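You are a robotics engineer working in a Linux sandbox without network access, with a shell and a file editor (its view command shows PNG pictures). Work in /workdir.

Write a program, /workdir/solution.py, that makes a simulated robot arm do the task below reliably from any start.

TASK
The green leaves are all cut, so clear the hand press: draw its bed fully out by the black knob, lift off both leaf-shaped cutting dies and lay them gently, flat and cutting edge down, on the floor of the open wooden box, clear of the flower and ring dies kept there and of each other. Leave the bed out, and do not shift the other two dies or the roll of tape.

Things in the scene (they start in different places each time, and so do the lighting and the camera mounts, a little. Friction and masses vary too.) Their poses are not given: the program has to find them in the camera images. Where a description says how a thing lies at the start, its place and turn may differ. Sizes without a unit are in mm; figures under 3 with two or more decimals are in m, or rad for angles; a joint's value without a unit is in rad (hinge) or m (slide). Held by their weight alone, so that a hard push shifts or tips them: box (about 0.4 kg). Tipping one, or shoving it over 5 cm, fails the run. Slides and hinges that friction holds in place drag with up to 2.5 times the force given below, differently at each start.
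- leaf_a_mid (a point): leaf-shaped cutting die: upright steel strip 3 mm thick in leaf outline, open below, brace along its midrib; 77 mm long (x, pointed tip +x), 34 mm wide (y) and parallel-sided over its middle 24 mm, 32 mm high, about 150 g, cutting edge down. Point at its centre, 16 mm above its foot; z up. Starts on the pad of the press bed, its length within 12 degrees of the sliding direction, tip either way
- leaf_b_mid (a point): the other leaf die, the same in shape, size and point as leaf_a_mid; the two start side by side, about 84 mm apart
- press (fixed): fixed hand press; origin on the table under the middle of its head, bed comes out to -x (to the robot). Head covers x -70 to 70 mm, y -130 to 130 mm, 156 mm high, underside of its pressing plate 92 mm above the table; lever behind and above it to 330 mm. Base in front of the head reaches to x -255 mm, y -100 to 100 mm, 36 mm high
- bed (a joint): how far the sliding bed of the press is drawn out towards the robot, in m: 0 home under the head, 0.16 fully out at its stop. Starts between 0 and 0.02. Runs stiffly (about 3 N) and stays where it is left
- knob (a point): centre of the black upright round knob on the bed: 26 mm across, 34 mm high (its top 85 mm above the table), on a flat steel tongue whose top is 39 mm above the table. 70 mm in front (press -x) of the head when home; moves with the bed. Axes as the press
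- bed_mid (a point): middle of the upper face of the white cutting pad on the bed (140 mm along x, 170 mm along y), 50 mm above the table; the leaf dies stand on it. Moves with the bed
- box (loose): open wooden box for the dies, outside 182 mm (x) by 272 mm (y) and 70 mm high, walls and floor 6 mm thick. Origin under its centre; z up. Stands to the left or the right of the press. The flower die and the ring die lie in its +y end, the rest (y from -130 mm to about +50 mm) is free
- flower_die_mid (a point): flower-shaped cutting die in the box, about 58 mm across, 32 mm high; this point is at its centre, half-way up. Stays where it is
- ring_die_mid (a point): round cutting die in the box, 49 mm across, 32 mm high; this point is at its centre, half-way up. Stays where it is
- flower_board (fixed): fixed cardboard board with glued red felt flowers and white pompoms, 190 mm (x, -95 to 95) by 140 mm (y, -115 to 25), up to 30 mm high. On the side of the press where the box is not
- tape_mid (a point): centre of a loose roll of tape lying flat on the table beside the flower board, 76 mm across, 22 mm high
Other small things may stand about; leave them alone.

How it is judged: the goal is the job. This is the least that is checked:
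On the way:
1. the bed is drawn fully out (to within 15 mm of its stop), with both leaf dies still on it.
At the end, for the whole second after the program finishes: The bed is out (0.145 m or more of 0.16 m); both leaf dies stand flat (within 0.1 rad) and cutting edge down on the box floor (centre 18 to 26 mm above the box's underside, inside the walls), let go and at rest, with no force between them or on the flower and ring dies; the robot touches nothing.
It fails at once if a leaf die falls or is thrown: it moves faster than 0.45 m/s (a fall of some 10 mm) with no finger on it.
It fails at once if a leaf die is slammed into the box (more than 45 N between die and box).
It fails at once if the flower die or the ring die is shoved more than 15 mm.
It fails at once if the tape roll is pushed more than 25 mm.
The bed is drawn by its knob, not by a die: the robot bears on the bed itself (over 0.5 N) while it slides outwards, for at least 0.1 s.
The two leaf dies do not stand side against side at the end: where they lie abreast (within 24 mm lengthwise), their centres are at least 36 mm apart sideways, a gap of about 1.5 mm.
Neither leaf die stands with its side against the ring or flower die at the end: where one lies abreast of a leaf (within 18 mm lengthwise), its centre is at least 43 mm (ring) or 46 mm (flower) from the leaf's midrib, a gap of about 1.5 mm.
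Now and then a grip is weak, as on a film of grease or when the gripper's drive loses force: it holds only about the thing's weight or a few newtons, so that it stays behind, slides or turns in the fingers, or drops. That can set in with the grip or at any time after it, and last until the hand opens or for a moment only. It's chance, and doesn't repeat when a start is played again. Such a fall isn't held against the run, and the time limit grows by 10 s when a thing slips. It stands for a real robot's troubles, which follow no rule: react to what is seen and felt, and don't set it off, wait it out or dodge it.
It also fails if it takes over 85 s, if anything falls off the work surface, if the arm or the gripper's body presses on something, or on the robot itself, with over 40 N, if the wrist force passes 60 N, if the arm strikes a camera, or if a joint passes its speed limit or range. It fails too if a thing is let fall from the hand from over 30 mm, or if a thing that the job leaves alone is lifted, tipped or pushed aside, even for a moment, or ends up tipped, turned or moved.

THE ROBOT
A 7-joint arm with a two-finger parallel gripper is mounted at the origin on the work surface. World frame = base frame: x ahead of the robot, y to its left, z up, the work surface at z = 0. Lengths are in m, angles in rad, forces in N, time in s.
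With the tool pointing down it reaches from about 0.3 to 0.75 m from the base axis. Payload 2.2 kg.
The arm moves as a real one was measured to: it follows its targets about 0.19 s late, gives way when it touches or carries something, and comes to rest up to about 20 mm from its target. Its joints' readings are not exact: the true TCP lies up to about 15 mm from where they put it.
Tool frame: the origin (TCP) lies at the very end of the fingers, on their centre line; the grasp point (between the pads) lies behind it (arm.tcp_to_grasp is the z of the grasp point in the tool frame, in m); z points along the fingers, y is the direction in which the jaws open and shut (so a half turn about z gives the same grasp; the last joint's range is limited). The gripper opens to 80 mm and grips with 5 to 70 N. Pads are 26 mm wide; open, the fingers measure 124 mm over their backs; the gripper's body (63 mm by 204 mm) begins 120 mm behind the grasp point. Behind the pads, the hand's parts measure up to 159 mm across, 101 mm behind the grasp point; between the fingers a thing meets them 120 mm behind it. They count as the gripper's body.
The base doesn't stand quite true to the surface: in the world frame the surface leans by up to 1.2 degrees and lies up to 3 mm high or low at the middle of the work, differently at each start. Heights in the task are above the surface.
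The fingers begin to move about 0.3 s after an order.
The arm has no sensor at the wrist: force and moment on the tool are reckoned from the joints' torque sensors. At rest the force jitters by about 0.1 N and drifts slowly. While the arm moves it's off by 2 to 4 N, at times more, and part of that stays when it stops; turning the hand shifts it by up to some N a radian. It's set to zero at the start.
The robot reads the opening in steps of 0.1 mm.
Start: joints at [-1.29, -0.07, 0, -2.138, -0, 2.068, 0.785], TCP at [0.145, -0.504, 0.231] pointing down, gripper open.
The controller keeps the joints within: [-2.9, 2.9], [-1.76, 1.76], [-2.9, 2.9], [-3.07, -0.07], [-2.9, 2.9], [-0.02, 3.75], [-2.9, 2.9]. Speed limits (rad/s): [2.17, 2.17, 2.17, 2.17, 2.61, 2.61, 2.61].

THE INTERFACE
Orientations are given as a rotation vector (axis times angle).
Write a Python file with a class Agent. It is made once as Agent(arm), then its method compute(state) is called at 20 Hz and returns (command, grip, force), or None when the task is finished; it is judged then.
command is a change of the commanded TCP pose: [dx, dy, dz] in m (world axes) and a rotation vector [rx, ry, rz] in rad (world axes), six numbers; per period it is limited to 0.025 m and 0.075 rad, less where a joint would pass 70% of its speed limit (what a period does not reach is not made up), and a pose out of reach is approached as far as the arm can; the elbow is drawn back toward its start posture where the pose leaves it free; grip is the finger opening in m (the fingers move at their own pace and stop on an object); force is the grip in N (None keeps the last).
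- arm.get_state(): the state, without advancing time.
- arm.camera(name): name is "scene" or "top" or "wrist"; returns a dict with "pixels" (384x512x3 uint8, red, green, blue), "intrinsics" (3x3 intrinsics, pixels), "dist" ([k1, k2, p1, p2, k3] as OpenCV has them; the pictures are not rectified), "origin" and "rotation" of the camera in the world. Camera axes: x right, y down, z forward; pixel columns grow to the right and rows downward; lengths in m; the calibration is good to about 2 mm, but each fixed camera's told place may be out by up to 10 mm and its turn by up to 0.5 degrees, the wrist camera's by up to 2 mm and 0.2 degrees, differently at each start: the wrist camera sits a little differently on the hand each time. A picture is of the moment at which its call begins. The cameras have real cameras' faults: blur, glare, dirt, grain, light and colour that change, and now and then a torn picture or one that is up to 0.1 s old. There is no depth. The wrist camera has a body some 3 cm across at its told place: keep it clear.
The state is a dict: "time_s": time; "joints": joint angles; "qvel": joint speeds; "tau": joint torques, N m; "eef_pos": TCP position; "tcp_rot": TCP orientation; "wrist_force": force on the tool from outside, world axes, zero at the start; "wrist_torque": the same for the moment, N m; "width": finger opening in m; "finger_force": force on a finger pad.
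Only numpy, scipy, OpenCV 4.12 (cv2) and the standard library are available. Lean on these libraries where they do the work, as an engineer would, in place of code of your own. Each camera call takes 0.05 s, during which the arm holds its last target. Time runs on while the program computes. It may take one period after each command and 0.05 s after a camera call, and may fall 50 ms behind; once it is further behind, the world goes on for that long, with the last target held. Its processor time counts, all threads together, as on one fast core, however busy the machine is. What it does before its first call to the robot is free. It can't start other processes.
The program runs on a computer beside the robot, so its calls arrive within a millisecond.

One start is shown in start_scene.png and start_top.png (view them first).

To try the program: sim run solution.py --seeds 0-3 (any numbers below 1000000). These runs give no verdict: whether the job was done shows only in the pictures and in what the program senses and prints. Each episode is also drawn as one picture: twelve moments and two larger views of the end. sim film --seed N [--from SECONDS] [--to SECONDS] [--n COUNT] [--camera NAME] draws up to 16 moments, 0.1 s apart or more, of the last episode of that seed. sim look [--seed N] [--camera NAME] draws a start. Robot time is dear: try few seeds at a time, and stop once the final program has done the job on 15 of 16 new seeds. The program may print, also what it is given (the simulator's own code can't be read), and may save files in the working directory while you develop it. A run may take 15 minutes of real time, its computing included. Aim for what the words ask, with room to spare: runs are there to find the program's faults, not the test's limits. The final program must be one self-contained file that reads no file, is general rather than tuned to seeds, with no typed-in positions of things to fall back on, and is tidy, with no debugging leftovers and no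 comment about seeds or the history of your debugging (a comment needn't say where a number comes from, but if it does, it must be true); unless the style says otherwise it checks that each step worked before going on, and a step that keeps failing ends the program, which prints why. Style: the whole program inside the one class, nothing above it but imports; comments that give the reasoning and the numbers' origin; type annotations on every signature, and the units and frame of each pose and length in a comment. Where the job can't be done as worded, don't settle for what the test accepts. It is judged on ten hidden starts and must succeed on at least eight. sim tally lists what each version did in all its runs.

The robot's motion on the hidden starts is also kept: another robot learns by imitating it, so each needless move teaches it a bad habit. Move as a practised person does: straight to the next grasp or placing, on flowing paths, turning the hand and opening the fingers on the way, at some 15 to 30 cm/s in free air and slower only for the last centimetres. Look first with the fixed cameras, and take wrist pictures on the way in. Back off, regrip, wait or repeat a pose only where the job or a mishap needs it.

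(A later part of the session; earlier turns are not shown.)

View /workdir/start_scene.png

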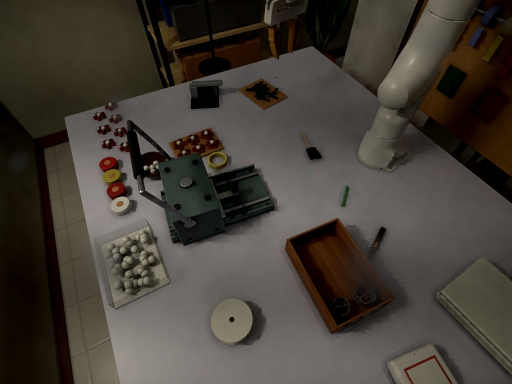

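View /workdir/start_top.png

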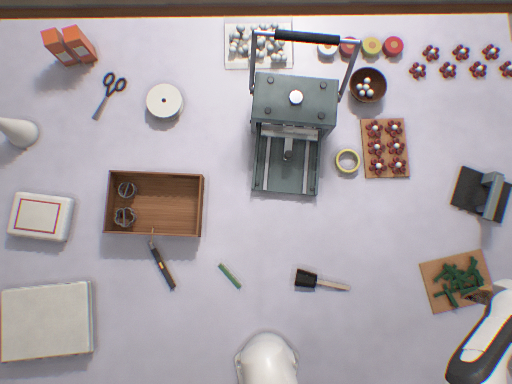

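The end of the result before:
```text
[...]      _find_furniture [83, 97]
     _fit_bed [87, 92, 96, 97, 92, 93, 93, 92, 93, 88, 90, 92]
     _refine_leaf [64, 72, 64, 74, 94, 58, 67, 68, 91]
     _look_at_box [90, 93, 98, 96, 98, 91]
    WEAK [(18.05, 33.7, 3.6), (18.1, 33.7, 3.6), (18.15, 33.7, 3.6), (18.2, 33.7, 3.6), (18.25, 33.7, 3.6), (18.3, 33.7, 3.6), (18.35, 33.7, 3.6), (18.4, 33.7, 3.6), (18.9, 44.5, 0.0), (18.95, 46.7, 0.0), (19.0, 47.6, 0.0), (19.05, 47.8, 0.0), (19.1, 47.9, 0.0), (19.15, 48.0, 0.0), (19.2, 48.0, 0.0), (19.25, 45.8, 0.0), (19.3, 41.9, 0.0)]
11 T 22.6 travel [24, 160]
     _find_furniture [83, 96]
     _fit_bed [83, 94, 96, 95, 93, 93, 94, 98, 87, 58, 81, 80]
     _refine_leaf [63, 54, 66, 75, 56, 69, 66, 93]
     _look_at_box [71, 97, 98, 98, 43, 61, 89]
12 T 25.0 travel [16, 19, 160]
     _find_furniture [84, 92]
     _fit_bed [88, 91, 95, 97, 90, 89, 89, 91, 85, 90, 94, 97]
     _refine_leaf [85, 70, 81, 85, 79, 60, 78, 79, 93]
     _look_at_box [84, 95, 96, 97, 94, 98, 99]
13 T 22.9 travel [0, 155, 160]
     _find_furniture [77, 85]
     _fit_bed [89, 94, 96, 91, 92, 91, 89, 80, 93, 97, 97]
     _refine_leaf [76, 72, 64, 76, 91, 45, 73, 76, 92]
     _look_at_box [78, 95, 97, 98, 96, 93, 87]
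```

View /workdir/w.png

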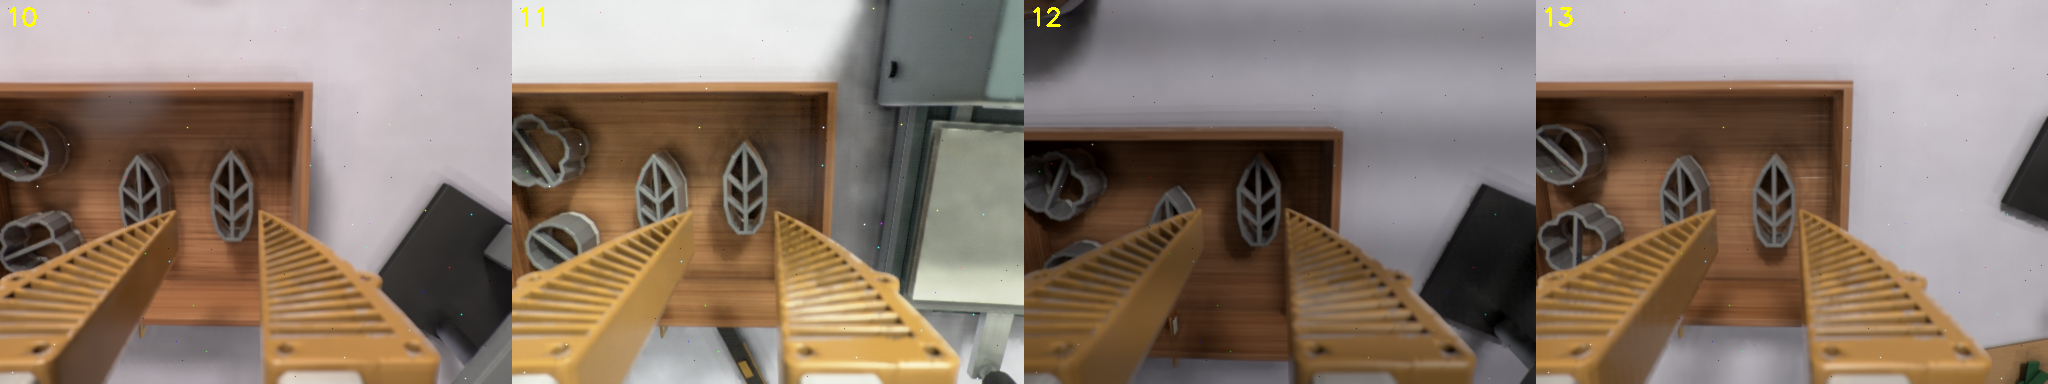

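```bash
cd /workdir; python3 show.py 12 lf 4 30 | cut -c1-150; python3 show.py 11 f 17 30
```

View /workdir/pics/film_29_12.png

View /workdir/w.png

```text
4.00 [517.5 132.6 118.4] e [ 1.2  1.  -5.9] tr [ 7.8  3.1 -0.7] F [-1.3 -0.1  1. ] 56 56.0 0.0 _draw_bed/_grip
4.15 [520.6 133.9 101.4] e [-1.8 -0.3 -7.2] tr [ 7.5  3.2 -0.8] F [-0.9 -0.5  0.9] 56 56.0 0.0 _draw_bed/_grip
4.30 [521.6 134.6  81.9] e [-2.7 -1.1 -5.1] tr [ 6.5  2.9 -1.2] F [ 0.7 -0.2  0.1] 0 56.0 0.0 _draw_bed/_grip/_close/_wait
4.45 [521.  134.8  66.7] e [-2.1 -1.3 -1.5] tr [ 5.7  2.4 -2.1] F [-0.1 -0.5  1.1] 0 56.0 0.0 _draw_bed/_grip/_close/_wait
4.60 [520.4 134.8  59.9] e [-1.5 -1.2  2.3] tr [ 5.   1.9 -1.7] F [-1.2  0.2  0.4] 0 53.8 0.0 _draw_bed/_grip/_close
4.75 [520.9 134.7  59. ] e [-2.1 -1.1  3.2] tr [ 4.4  1.5 -0.6] F [-1.1  0.6  0.6] 0 40.3 0.0 _draw_bed/_grip/_close
4.90 [521.4 135.6  58.8] e [-2.5 -2.1  3.5] tr [3.4 1.  0.7] F [-4.1  7.1  1.6] 0 25.4 4.8 _draw_bed/_grip/_close
5.05 [521.2 136.4  58.8] e [-2.4 -2.8  3.5] tr [1.7 0.5 0.4] F [-1.3  1.1  0.5] 0 23.3 29.9 _draw_bed/_pull
5.20 [521.1 136.3  58.8] e [-3.6 -3.   3.5] tr [0.9 0.3 0.2] F [0.4 2.  0.5] 0 23.3 29.9 _draw_bed/_pull
5.35 [520.7 136.3  58.8] e [-11.   -4.8   3.5] tr [0.5 0.1 0.1] F [ 3.9  2.8 -0.3] 0 23.3 30.0 _draw_bed/_pull
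5.50 [513.7 134.9  58.7] e [-18.1  -6.4   3.6] tr [0.2 0.1 0.1] F [ 5.8  3.1 -0.5] 0 23.4 30.0 _draw_bed/_pull
5.65 [498.3 131.7  58.5] e [-21.3  -7.3   3.9] tr [0.1 0.  0. ] F [ 6.7  3.1 -1.7] 0 23.4 30.0 _draw_bed/_pull
5.80 [477.9 127.3  58.1] e [-22.   -7.5   4.3] tr [0.1 0.  0. ] F [ 5.7  2.9 -1.6] 0 23.4 30.0 _draw_bed/_pull
5.95 [455.7 122.5  57.7] e [-20.8  -7.4   4.7] tr [0. 0. 0.] F [ 6.5  3.2 -1.5] 0 23.4 30.0 _draw_bed/_pull
6.10 [433.8 117.8  57.4] e [-19.2  -7.1   5.2] tr [0. 0. 0.] F [ 7.8  3.4 -1.4] 0 23.3 30.0 _draw_bed/_pull
6.25 [412.9 113.3  57. ] e [-17.6  -6.8   5.5] tr [0. 0. 0.] F [ 5.2  2.7 -3.3] 0 23.3 29.9 _draw_bed/_pull
6.40 [395.2 109.4  56.8] e [-14.   -6.1   5.8] tr [0. 0. 0.] F [ 6.1  2.7 -4.3] 0 23.3 29.9 _draw_bed/_pull
6.55 [383.  106.8  56.6] e [-9.6 -5.1  6. ] tr [0. 0. 0.] F [ 4.8  2.6 -4.9] 0 23.3 29.9 _draw_bed/_pull
6.70 [377.3 105.6  56.5] e [-10.5  -5.4   6.1] tr [0. 0. 0.] F [ 8.8  3.5 -5.4] 0 23.3 30.0 _draw_bed/_pull
6.85 [377.3 105.7  56.7] e [-19.7  -7.5   6. ] tr [0. 0. 0.] F [12.1  4.6 -8.9] 56 23.3 30.0 _draw_bed/_release/_wait
7.00 [377.4 105.8  56.7] e [-15.8  -6.1   4.7] tr [0. 0. 0.] F [ 9.8  3.  -7. ] 56 23.3 30.0 _draw_bed/_release/_wait
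7.15 [377.8 105.4  56.7] e [-2.4 -0.5  0.5] tr [0. 0. 0.] F [ 2.1 -1.3  0.7] 56 29.6 0.0 _draw_bed/_release
7.30 [378.3 103.5  56.7] e [-1.   2.2 -0.1] tr [-0.2  0.5 -0. ] F [ 0.6 -0.9  1. ] 56 44.0 0.0 _draw_bed/_release
7.45 [377.9 103.1  56.7] e [-0.6  2.5  0.5] tr [-0.6  1.4 -0. ] F [ 0.7 -1.4  1.2] 56 55.1 0.0 _draw_bed/_release
7.60 [376.  103.7  59.3] e [1.3 1.9 8.8] tr [-0.3  2.2  0.2] F [ 0.8 -1.6 -0.4] 56 56.0 0.0 _draw_bed/_wait
7.75 [377.7 104.6  74.1] e [-0.4  1.  15.1] tr [-0.1  2.2  0.3] F [-0.7 -1.4 -1.9] 56 56.0 0.0 _draw_bed/_wait
7.90 [384.9 105.1  98.4] e [-1.2 -0.1 13.5] tr [-0.1  1.6  0.4] F [-0.4 -1.8 -1. ] 56 56.0 0.0 _draw_bed/_look_at_bed/_fit_bed
8.10 [405.6 104.5 125.7] e [ 7.1 -2.5  3.9] tr [0.  1.2 0.4] F [-2.4 -0.8 -0.4] 56 56.0 0.0 _move_leaf/_approach
8.30 [440.  102.3 137. ] e [14.9 -4.6 -6.8] tr [0.1 0.8 0.2] F [-2.5 -1.6  0.1] 56 56.0 0.0 _move_leaf/_approach
8.45 [470.2  99.3 136.7] e [15.7 -4.8 -6.4] tr [0.2 0.5 0.1] F [-1.3 -0.8  0.1] 56 56.0 0.0 _move_leaf/_approach
8.65 [507.6  96.6 132.3] e [11.6 -2.5 -2. ] tr [ 0.6  0.2 -0.1] F [-0.6 -0.4  0.4] 56 56.0 0.0 _move_leaf/_approach
8.80 [525.1  98.4 129. ] e [ 7.4 -1.3  1.3] tr [ 2.1 -0.   0. ] F [-0.6 -0.3  0.4] 56 56.0 0.0 _move_leaf/_grip/_wait
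9.00 [536.2 100.1 126.5] e [ 1.4 -0.8  2.1] tr [ 3.2 -0.3  0.2] F [-1.4 -0.2  1.6] 56 56.0 0.0 _move_leaf/_grip
9.15 [536.3  99.6 120.4] e [ 1.4 -0.6 -1.9] tr [ 3.5 -0.6  0.1] F [ 0.3 -0.1  3.2] 56 56.0 0.0 _move_leaf/_grip
9.30 [533.   98.3 107.2] e [ 4.   0.5 -5.6] tr [ 4.7 -0.5 -0.2] F [ 0.5 -0.9  2.9] 56 56.0 0.0 _move_leaf/_grip
9.45 [534.8  98.2  89.8] e [ 1.4  0.3 -6.7] tr [ 5.6 -0.4 -0.5] F [-0.1 -2.2  1.6] 0 56.0 0.0 _move_leaf/_grip/_close/_wait
9.60 [536.6  98.5  72.1] e [-0.6 -0.1 -3.5] tr [ 5.6 -0.4 -1.4] F [ 0.1 -1.3  1.4] 0 56.0 0.0 _move_leaf/_grip/_close/_wait
9.75 [537.3  98.7  60.9] e [-1.3 -0.2  0.8] tr [ 5.2 -0.4 -1.8] F [-0.5 -1.   1.5] 0 56.0 0.0 _move_leaf/_grip/_close
9.90 [537.9  98.7  58.1] e [-1.8 -0.2  3.3] tr [ 4.6 -0.5 -0.7] F [-0.6 -1.5  1.6] 0 45.2 0.0 _move_leaf/_grip/_close
10.05 [538.8  98.7  57.9] e [-2.8 -0.2  3.4] tr [ 3.2 -0.5  0.1] F [-1.6 -1.1  2.2] 0 32.6 20.0 _move_leaf/_while_held
10.20 [538.9  98.7  58. ] e [-2.8 -0.2  3.4] tr [ 1.6 -0.2  0.1] F [-1.2 -0.9  1.3] 0 32.6 20.0 _move_leaf/_while_held
10.35 [539.4  98.4  58.9] e [-3.3  0.1  8.2] tr [ 0.8 -0.1  0. ] F [-1.  -0.9 -2. ] 0 32.6 20.0 _move_leaf/_while_held
10.50 [541.   97.6  67.1] e [-4.9  0.8 16.2] tr [-0.5  0.1  0.2] F [-0.2 -1.2 -3.8] 0 32.6 20.0 _move_leaf/_while_held
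10.65 [539.6  96.2  84.7] e [-3.5  1.9 18. ] tr [-1.1  0.3  0.6] F [ 0.2 -0.5 -3.3] 0 32.6 20.0 _move_leaf/_while_held
10.80 [538.5  91.2 104. ] e [-2.9 -0.6 12.9] tr [-1.   0.2  0.8] F [-0.3 -0.7 -1.9] 0 32.6 20.0 _move_leaf/_while_held
10.95 [539.2  77.7 114.4] e [-4.7 -4.2  5.6] tr [-0.8  0.   0.7] F [-0.9 -0.2 -1.2] 0 32.6 20.0 _move_leaf/_while_held
11.10 [538.9  52.7 114.4] e [-5.9 -4.9  5.6] tr [-0.6 -0.1  0.6] F [-0.1  1.6 -1.4] 0 32.6 20.0 _move_leaf/_while_held
11.25 [536.5  17.4 111.7] e [-5.6 -3.   8.3] tr [-0.5 -0.1  0.5] F [-0.3 -0.5 -2.6] 0 32.6 20.0 _move_leaf/_while_held
11.40 [533.7 -24.1 110.9] e [-5.2 -1.1  9. ] tr [-0.4 -0.1  0.4] F [-0.4  0.6 -0.9] 0 32.6 20.0 _move_leaf/_while_held
11.55 [529.7 -68.9 111.4] e [-3.9 -0.2  8.6] tr [-0.3 -0.1  0.3] F [ 1.   1.3 -0.4] 0 32.6 20.0 _move_leaf/_while_held
11.70 [ 522.2 -114.6  111.9] e [ 0.7 -0.9  8. ] tr [-0.3 -0.1  0.3] F [-0.3  1.7 -1.6] 0 32.6 20.0 _move_leaf/_while_held
11.85 [ 515.6 -160.1  115.1] e [ 4.5 -2.2  4.9] tr [-0.2 -0.1  0.3] F [-0.5 -0.2 -1.6] 0 32.6 20.0 _move_leaf/_while_held
12.00 [ 511.2 -204.2  117.8] e [ 6.1 -3.3  2.2] tr [-0.1 -0.2  0.2] F [ 1.3  0.1 -1.9] 0 32.6 20.0 _move_leaf/_while_held
12.15 [ 507.8 -245.   118.3] e [ 7.  -3.9  1.7] tr [ 0.  -0.2  0.2] F [ 0.3 -0.4 -1.3] 0 32.6 20.0 _move_leaf/_while_held
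12.35 [ 504.9 -289.7  117.2] e [ 7.  -5.8  2.8] tr [ 0.1 -0.3  0.2] F [-0.2  0.6 -2. ] 0 32.6 20.0 _move_leaf/_while_held
12.55 [ 504.8 -326.4  116.9] e [ 7.3 -5.5  3.1] tr [ 0.3 -0.4  0.2] F [-1.3  0.4 -1.8] 0 32.6 20.0 _move_leaf/_while_held
12.75 [ 508.7 -355.5  117.2] e [ 8.6 -3.   2.7] tr [ 1.7 -1.4  0.7] F [-1.6  0.7 -1.3] 0 32.6 20.0 _move_leaf/_while_held
12.90 [ 511.2 -366.7  116. ] e [6.6 3.6 4. ] tr [ 4.2 -0.8  1.5] F [-1.3  1.1 -1.5] 0 32.6 20.0 _move_leaf/_while_held
13.10 [ 515.  -367.6  113.4] e [2.  3.6 1.8] tr [5.3 0.7 1.3] F [-1.8  0.8 -0.1] 0 32.6 20.0 _move_leaf/_while_held
13.25 [ 514.3 -363.4  103.5] e [ 2.3 -0.9 -2.6] tr [6.  0.9 0.9] F [-1.1  0.   0.6] 0 32.6 20.0 _move_leaf/_while_held
13.40 [ 514.  -361.4   85.7] e [ 2.4 -2.8 -5.2] tr [ 7.  -0.   0.5] F [-0.9  0.5 -0. ] 0 32.6 20.0 _move_leaf/_while_held
13.55 [ 516.1 -363.1   63. ] e [ 0.2 -1.  -4.1] tr [ 7.3 -0.7  0.1] F [-1.9 -0.3 -0.3] 0 32.6 20.0 _move_leaf/_while_held
13.70 [ 517.1 -364.7   40.6] e [-0.8  0.6 -0.9] tr [ 7.1 -0.6 -0.2] F [-1.3 -1.  -0.6] 0 32.6 20.0 _move_leaf/_while_held
13.85 [ 517.1 -365.2   24.4] e [-0.9  1.1  2.6] tr [ 6.8 -0.2 -0.1] F [-0.5 -0.4 -0.5] 0 32.6 20.0 _move_leaf/_while_held
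14.00 [ 517.9 -365.3   19. ] e [-1.7  1.2  2.9] tr [6.3 0.2 0.7] F [-1.  -0.5  2.6] 0 32.6 20.0 _move_leaf/_while_held
14.15 [ 519.2 -365.9   18.9] e [-3.   1.8 -4.7] tr [3.8 0.2 0.5] F [-2.   0.3  5.9] 48 32.6 20.0 _move_leaf/_release/_wait
14.30 [ 519.5 -366.    18.8] e [-3.2  1.8 -4.5] tr [2.  0.1 0.2] F [-2.1  0.4  6.7] 48 32.8 20.0 _move_leaf/_release/_wait
14.45 [ 519.6 -366.    18.9] e [-1.5  0.7 -1.4] tr [1.  0.1 0.1] F [-0.8 -0.7  2.2] 48 35.0 0.2 _move_leaf/_release
14.60 [ 520.2 -364.9   18.7] e [-1.3 -0.8  0.2] tr [ 0.6 -0.1  0.1] F [-1.2 -0.7  1.6] 48 46.4 0.0 _move_leaf/_release
14.75 [ 520.1 -364.9   18.7] e [-1.2 -0.8  2.9] tr [ 0.1 -0.4  0.2] F [-0.8 -0.7  1. ] 48 47.9 0.0 _move_leaf/_release
14.90 [ 521.5 -367.1   24.9] e [-2.6  1.4 12.2] tr [-0.6 -0.2  0.3] F [-0.8 -0.5 -1.3] 48 48.0 0.0 _move_leaf/_release
15.10 [ 523.1 -368.1   54.9] e [-4.1  2.4 16.6] tr [-2.   0.6  0.3] F [-0.2 -2.1 -2.2] 48 48.0 0.0 _move_leaf/_approach
15.25 [ 523.1 -367.3   83.8] e [-4.2  1.9 14.5] tr [-2.5  0.9  0.5] F [-1.6 -2.  -2.4] 48 48.0 0.0 _move_leaf/_approach
15.40 [ 523.  -362.3  109.3] e [-4.2  3.6  8. ] tr [-2.1  0.9  0.8] F [-0.3 -0.9 -1.1] 48 48.0 0.0 _move_leaf/_approach
15.55 [ 525.4 -351.   121.8] e [-6.9  7.6  1.5] tr [-1.7  0.8  0.7] F [-0.4 -2.1  1.1] 48 48.0 0.0 _move_leaf/_approach
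15.70 [ 523.9 -329.   120.7] e [-6.   8.9  2.6] tr [-1.3  0.7  0.5] F [-0.8 -2.1  1. ] 48 48.0 0.0 _move_leaf/_approach
15.85 [ 522.3 -297.6  117.7] e [-5.   8.1  5.6] tr [-1.   0.6  0.4] F [-0.8 -3.  -1.2] 48 48.0 0.0 _move_leaf/_approach
16.00 [ 523.1 -260.1  117.1] e [-6.6  7.6  6.2] tr [-0.8  0.5  0.4] F [-0.7 -2.  -0.1] 48 48.0 0.0 _move_leaf/_approach
16.15 [ 523.1 -217.2  117.7] e [-7.6  6.7  5.6] tr [-0.6  0.4  0.3] F [-0.8 -2.9  0.6] 48 48.0 0.0 _move_leaf/_approach
16.30 [ 522.  -170.4  118.3] e [-7.4  5.6  5. ] tr [-0.5  0.3  0.2] F [ 1.5 -2.8  0.2] 48 48.0 0.0 _move_leaf/_approach
16.45 [ 519.9 -121.2  118.8] e [-6.3  4.4  4.6] tr [-0.4  0.3  0.2] F [-0.4 -1.  -0.4] 48 48.0 0.0 _move_leaf/_approach
16.60 [517.3 -71.6 119.2] e [-4.8  3.5  4.1] tr [-0.3  0.3  0.2] F [-0.4 -2.5 -0.5] 48 48.0 0.0 _move_leaf/_approach
16.75 [514.4 -23.2 119.6] e [-2.9  2.9  3.7] tr [-0.3  0.2  0.1] F [ 0.4 -1.2  0.8] 56 48.0 0.0 _move_leaf/_approach
16.90 [511.6  22.3 120. ] e [-1.1  2.6  3.3] tr [-0.2  0.2  0.1] F [ 0.1 -1.7  0.7] 56 48.0 0.0 _move_leaf/_approach
17.05 [508.4  63.5 120.3] e [1.2 2.8 3. ] tr [-0.1  0.2  0.1] F [ 0.1 -2.8  0.3] 56 48.0 0.0 _move_leaf/_approach
17.25 [502.  107.7 121. ] e [6.6 5.2 2.3] tr [-0.   0.3  0.1] F [-1.1 -1.3 -1.3] 56 55.8 0.0 _move_leaf/_approach
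17.45 [499.2 140.7 123.6] e [ 8.5  6.8 -0.3] tr [0.3 0.6 0.1] F [-1.2 -1.3  0.1] 56 56.0 0.0 _move_leaf/_approach
17.60 [498.8 157.6 124.2] e [ 8.   5.8 -0.9] tr [ 1.6  1.6 -0. ] F [ 0.1 -2.2  0.8] 56 56.0 0.0 ch/_steer/_look_at_leaves/_fit_bed
17.80 [499.2 169.2 123.3] e [ 6.8  2.4 -0. ] tr [ 4.2  3.  -0.1] F [-0.7 -2.3 -0.1] 56 56.0 0.0 _move_leaf/_grip/_wait
18.00 [501.4 172.  122.1] e [ 4.7  0.1 -0.5] tr [ 6.1  3.1 -0.1] F [-1.3 -2.3  1.2] 56 56.0 0.0 _move_leaf/_grip
18.15 [502.7 172.4 116.2] e [ 3.6  0.8 -4.4] tr [ 7.6  3.3 -0.3] F [-1.1 -1.4  1.3] 56 56.0 0.0 _move_leaf/_grip
18.30 [505.3 173.3 102.8] e [ 1.2  0.2 -6.3] tr [ 8.4  3.5 -0.6] F [-0.9  0.   2.1] 56 56.0 0.0 _move_leaf/_grip
18.45 [507.8 174.2  85.5] e [-1.1 -0.6 -5.4] tr [ 8.2  3.4 -0.9] F [-0.9 -1.4  1.7] 0 56.0 0.0 _move_leaf/_grip/_close/_wait
18.60 [509.  174.7  69.9] e [-2.3 -1.1 -2.5] tr [ 7.5  3.1 -1.8] F [-0.7 -1.7  0.9] 0 56.0 0.0 _move_leaf/_grip/_close/_wait
18.75 [509.5 175.   61.2] e [-2.8 -1.3  1.4] tr [ 6.5  2.6 -1.9] F [ 1.  -1.4  1.6] 0 53.8 0.0 _move_leaf/_grip/_close
18.90 [509.9 174.9  59.5] e [-3.2 -1.3  3. ] tr [ 5.3  2.1 -0.9] F [ 0.6 -1.4  2.3] 0 40.3 0.0 _move_leaf/_grip/_close
19.05 [510.2 175.1  59.4] e [-3.5 -1.4  3.2] tr [ 3.1  1.3 -0.3] F [ 0.  -1.6  4. ] 0 32.4 20.0 _move_leaf/_while_held
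19.20 [510.3 175.   59.5] e [-3.5 -1.3  3.5] tr [ 1.6  0.6 -0.2] F [ 0.7 -0.9  1.2] 0 32.4 20.0 _move_leaf/_while_held
19.35 [511.7 174.2  61.9] e [-5.  -0.5 10.9] tr [ 0.8  0.3 -0.1] F [ 0.8 -0.1 -1.4] 0 32.4 20.0 _move_leaf/_while_held
19.50 [512.4 171.7  73.5] e [-5.6  2.  17.8] tr [-1.1  0.6  0.2] F [ 0.8 -0.2 -3.3] 0 32.4 20.0 _move_leaf/_while_held
19.65 [510.8 169.1  93.3] e [-4.   3.1 17.2] tr [-1.5  0.9  0.7] F [ 0.5 -0.6 -2.6] 0 32.4 20.0 _move_leaf/_while_held
19.80 [510.6 162.8 111.3] e [-3.2  0.6 10.8] tr [-1.3  0.7  0.9] F [ 0.3  0.4 -1.9] 0 32.4 20.0 _move_leaf/_while_held
19.95 [513.2 148.9 118.7] e [-4.7 -2.2  4.6] tr [-1.   0.4  0.8] F [-0.7  1.5 -0.9] 0 32.4 20.0 _move_leaf/_while_held
20.10 [514.9 126.4 117.2] e [-4.8 -3.6  6.1] tr [-0.8  0.2  0.6] F [-0.4  1.8 -1.1] 0 32.4 20.0 _move_leaf/_while_held
20.25 [516.5  95.2 114.8] e [-4.4 -3.1  8.5] tr [-0.6  0.1  0.5] F [ 1.9  1.8 -0.7] 0 32.4 20.0 _move_leaf/_while_held
20.40 [519.   57.5 114.5] e [-4.4 -1.9  8.8] tr [-0.5  0.   0.4] F [ 0.1  1.1 -0.6] 0 32.4 20.0 _move_leaf/_while_held
20.55 [521.3  15.2 115.2] e [-4.  -1.2  8.1] tr [-0.4 -0.   0.4] F [ 0.4  2.6 -2.1] 0 32.4 20.0 _move_leaf/_while_held
20.70 [520.8 -30.3 115.4] e [-0.4 -1.   7.9] tr [-0.3 -0.1  0.3] F [-0.7  0.8 -3.2] 0 32.4 20.0 _move_leaf/_while_held
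20.85 [519.  -77.5 117.6] e [ 4.5 -1.9  5.7] tr [-0.2 -0.1  0.3] F [-0.7  0.  -2.1] 0 32.4 20.0 _move_leaf/_while_held
21.00 [ 520.4 -125.6  120.9] e [ 6.4 -3.1  2.4] tr [-0.1 -0.1  0.2] F [ 0.1  1.2 -1.7] 0 32.4 20.0 _move_leaf/_while_held
21.15 [ 522.4 -173.7  122.2] e [ 7.7 -4.5  1.1] tr [-0.  -0.1  0.2] F [-0.  -0.5 -1.9] 0 32.4 20.0 _move_leaf/_while_held
21.30 [ 524.8 -221.   122.3] e [ 8.5 -5.4  1.1] tr [ 0.  -0.1  0.1] F [-0.5  1.2 -0.7] 0 32.4 20.0 _move_leaf/_while_held
21.45 [ 527.3 -266.2  122. ] e [ 9.  -6.   1.3] tr [ 0.1 -0.1  0.1] F [-0.9  0.2 -1.4] 0 32.4 20.0 _move_leaf/_while_held
21.60 [ 529.9 -308.   121.8] e [ 9.3 -6.1  1.5] tr [ 0.1 -0.2  0.1] F [-1.4 -0.3 -2.5] 0 32.4 20.0 _move_leaf/_while_held
21.80 [ 532.9 -357.   121.3] e [ 9.5 -5.4  2. ] tr [ 0.2 -0.2  0.1] F [-1.7  0.3 -0.9] 0 32.4 20.0 _move_leaf/_while_held
21.95 [ 534.6 -385.4  120.6] e [ 9.7 -6.3  2.7] tr [ 0.3 -0.4  0.1] F [ 0.7  0.9 -1.4] 0 32.4 20.0 _move_leaf/_while_held
22.15 [ 536.6 -417.6  120.2] e [ 9.4 -3.4  3.2] tr [ 0.7 -0.6  0.3] F [ 0.3  0.8 -1. ] 0 32.4 20.0 _move_leaf/_while_held
22.30 [ 538.  -434.3  119.6] e [ 8.3 -0.6  3.8] tr [ 2.4 -1.   0.8] F [-1.1  0.4 -1.8] 0 32.4 20.0 _move_leaf/_while_held
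22.50 [ 540.7 -443.2  116.2] e [5.1 3.6 2.4] tr [ 4.6 -0.1  0.8] F [-0.7 -0.8 -0.9] 0 32.4 20.0 _move_leaf/_while_held
22.65 [ 541.2 -440.1  105.5] e [ 4.4  0.6 -1.2] tr [6.2 0.7 0.5] F [ 0.4 -1.7 -1. ] 0 32.4 20.0 _move_leaf/_while_held
22.80 [ 541.2 -435.8   87.1] e [ 3.9 -3.4 -3.1] tr [ 7.8 -0.2  0.2] F [-1.2 -1.   0.5] 0 32.4 20.0 _move_leaf/_while_held
22.95 [ 543.7 -436.4   64.9] e [ 1.2 -2.7 -2.4] tr [ 8.6 -1.4 -0. ] F [-1.1 -1.3 -0.6] 0 32.4 20.0 _move_leaf/_while_held
23.10 [ 545.7 -438.7   43.6] e [-0.8 -0.4  0. ] tr [ 8.5 -1.8 -0.2] F [-1.8 -1.3 -0.2] 0 32.4 20.0 _move_leaf/_while_held
23.25 [ 546.8 -440.5   28.3] e [-2.   1.4  3. ] tr [ 7.9 -1.5 -0. ] F [-0.6 -0.9 -1.7] 0 32.4 20.0 _move_leaf/_while_held
23.40 [ 548.  -441.2   23.8] e [-3.1  2.1  2.7] tr [ 6.9 -0.8  0.7] F [-1.6 -1.2  1.8] 0 32.4 20.0 _move_leaf/_while_held
23.55 [ 549.1 -441.8   23.5] e [-4.2  2.7 -4.9] tr [ 4.1 -0.3  0.5] F [-2.4 -0.4  4.6] 48 32.4 20.0 _move_leaf/_release/_wait
23.70 [ 549.3 -441.9   23.5] e [-4.3  2.7 -4.6] tr [ 2.1 -0.2  0.2] F [-2.4 -0.3  4.9] 48 32.4 20.0 _move_leaf/_release/_wait
23.85 [ 549.4 -441.9   23.6] e [-1.8  1.  -1.5] tr [ 1.1 -0.1  0.1] F [-0.5 -1.5  0.4] 48 34.7 0.1 _move_leaf/_release
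24.00 [ 550.1 -440.8   23.4] e [-1.3 -0.9  0.2] tr [ 0.7 -0.3  0.1] F [-0.6 -1.3 -0.5] 48 46.3 0.0 _move_leaf/_release
24.15 [ 550.2 -440.7   23.4] e [-1.4 -0.9  2.9] tr [ 0.1 -0.6  0.2] F [-0.5 -1.  -1.1] 48 47.9 0.0 _move_leaf/_release
24.30 [ 551.6 -443.    29.8] e [-2.8  1.3 12. ] tr [-0.7 -0.5  0.3] F [-1.  -0.6 -2.5] 48 48.0 0.0 _move_leaf/_release
24.50 [ 552.9 -444.4   60.2] e [-4.1  2.8 16.1] tr [-2.1  0.4  0.4] F [ 0.9 -1.5 -0.9] 48 48.0 0.0 _settle/_wait
24.65 [ 552.6 -444.    89.2] e [-3.8  2.4 13.8] tr [-3.6  1.4  0.5] F [ 0.6 -0.2 -0. ] 48 48.0 0.0 _settle/_wait
24.80 [ 551.2 -442.8  114.6] e [-2.4  1.2  7.3] tr [-4.7  2.   1.8] F [-0.2 -0.2  1. ] 48 48.0 0.0 _settle/_wait
24.95 [ 549.4 -441.6  126.2] e [-0.6 -0.   1.5] tr [-5.1  2.2  3.2] F [ 0.6 -0.  -0.4] 48 48.0 0.0 _settle/_wait
5 7.90 _fit_bed [511.5 133.7   5.   -4.1   1.2 219. ] 0.91 trav 160
6 8.15 _fit_bed [511.5 132.7   4.9  -3.7   0.  219.7] 0.90 trav 160
6 8.15 _refine_leaf [537.4  99.7  55.1  -5.1   1.3 228.9] 0.85 trav 160
6 8.15 _refine_leaf [507.3 173.7  54.8  -5.1   1.3  81.4] 0.70 trav 160
7 8.50 _fit_bed [514.6 132.5   4.5  -4.2  -1.1 225. ] 0.90 trav 160
7 8.50 _refine_leaf [537.7  99.   54.7  -5.1   1.3 236.1] 0.82 trav 160
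8 8.85 _fit_bed [512.1 131.9   3.2  -4.9  -3.5 222.5] 0.91 trav 160
8 8.85 _refine_leaf [536.1  98.4  53.4  -5.1   1.3 239.3] 0.85 trav 160
9 12.15 _look_at_box [ 518.4 -362.2    5.     0.6   -0.8   -8.9] 0.84 trav 160
10 12.40 _look_at_box [ 517.4 -363.6    5.7    1.1   -1.6   -9.2] 0.95 trav 160
11 12.65 _look_at_box [ 516.7 -364.4    4.3   -0.4   -2.   -12.3] 0.96 trav 160
12 12.90 _look_at_box [ 516.3 -364.1    4.3   -0.6   -4.3  -12.6] 0.97 trav 160
13 15.00 _refine_leaf [ 516.2 -364.9   14.4    0.     0.     8.1] 0.80 trav 160
14 17.10 _fit_bed [511.6 133.5   1.5  -9.2  -2.7 222.3] 0.85 trav 160
14 17.10 _refine_leaf [506.  171.6  51.1  -5.1   1.3 113.6] 0.60 trav 160
15 17.35 _fit_bed [512.6 132.3   2.2 -11.5  -1.9 219.1] 0.90 trav 160
16 17.60 _fit_bed [513.1 132.3   4.   -9.5  -6.1 218.9] 0.94 trav 160
16 17.60 _refine_leaf [506.3 173.4  53.5  -5.1   1.3  90.1] 0.78 trav 160
17 17.85 _fit_bed [513.4 132.8   5.   -9.6 -12.4 213.7] 0.97 trav 160
17 17.85 _refine_leaf [506.7 173.6  54.5  -5.1   1.3  66.7] 0.79 trav 160
18 21.70 _look_at_box [ 515.8 -367.7    8.3   -0.5   -5.9  -16.2] 0.95 trav 160
19 21.95 _look_at_box [ 514.9 -367.     8.3   -0.7   -5.7  -16.6] 0.99 trav 160
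20 22.30 _look_at_box [ 514.3 -366.5    8.3   -1.1   -5.7  -18.9] 0.99 trav 160
21 24.40 _refine_leaf [ 545.5 -441.1   18.8    0.     0.    -7.7] 0.93 trav 160
slow [(0.0, 0.223), (8.25, 0.081), (8.3, 0.107)]
18 19.25 _look_at_box [452.8 390.   -6.6   0.3  -5.6  88.1] 0.44 trav 160
19 19.50 _look_at_box [453.4 389.   -6.6   0.3  -5.5  88.9] 0.62 trav 160
20 19.80 _look_at_box [453.9 387.   -6.6   0.3  -5.3  88.1] 0.89 trav 160
21 22.05 _refine_leaf [468.  317.8   2.8   0.    0.   85.9] 0.94 trav 160
slow [(0.0, 0.221), (2.6, 0.076), (8.25, 0.116), (8.3, 0.113)]
```

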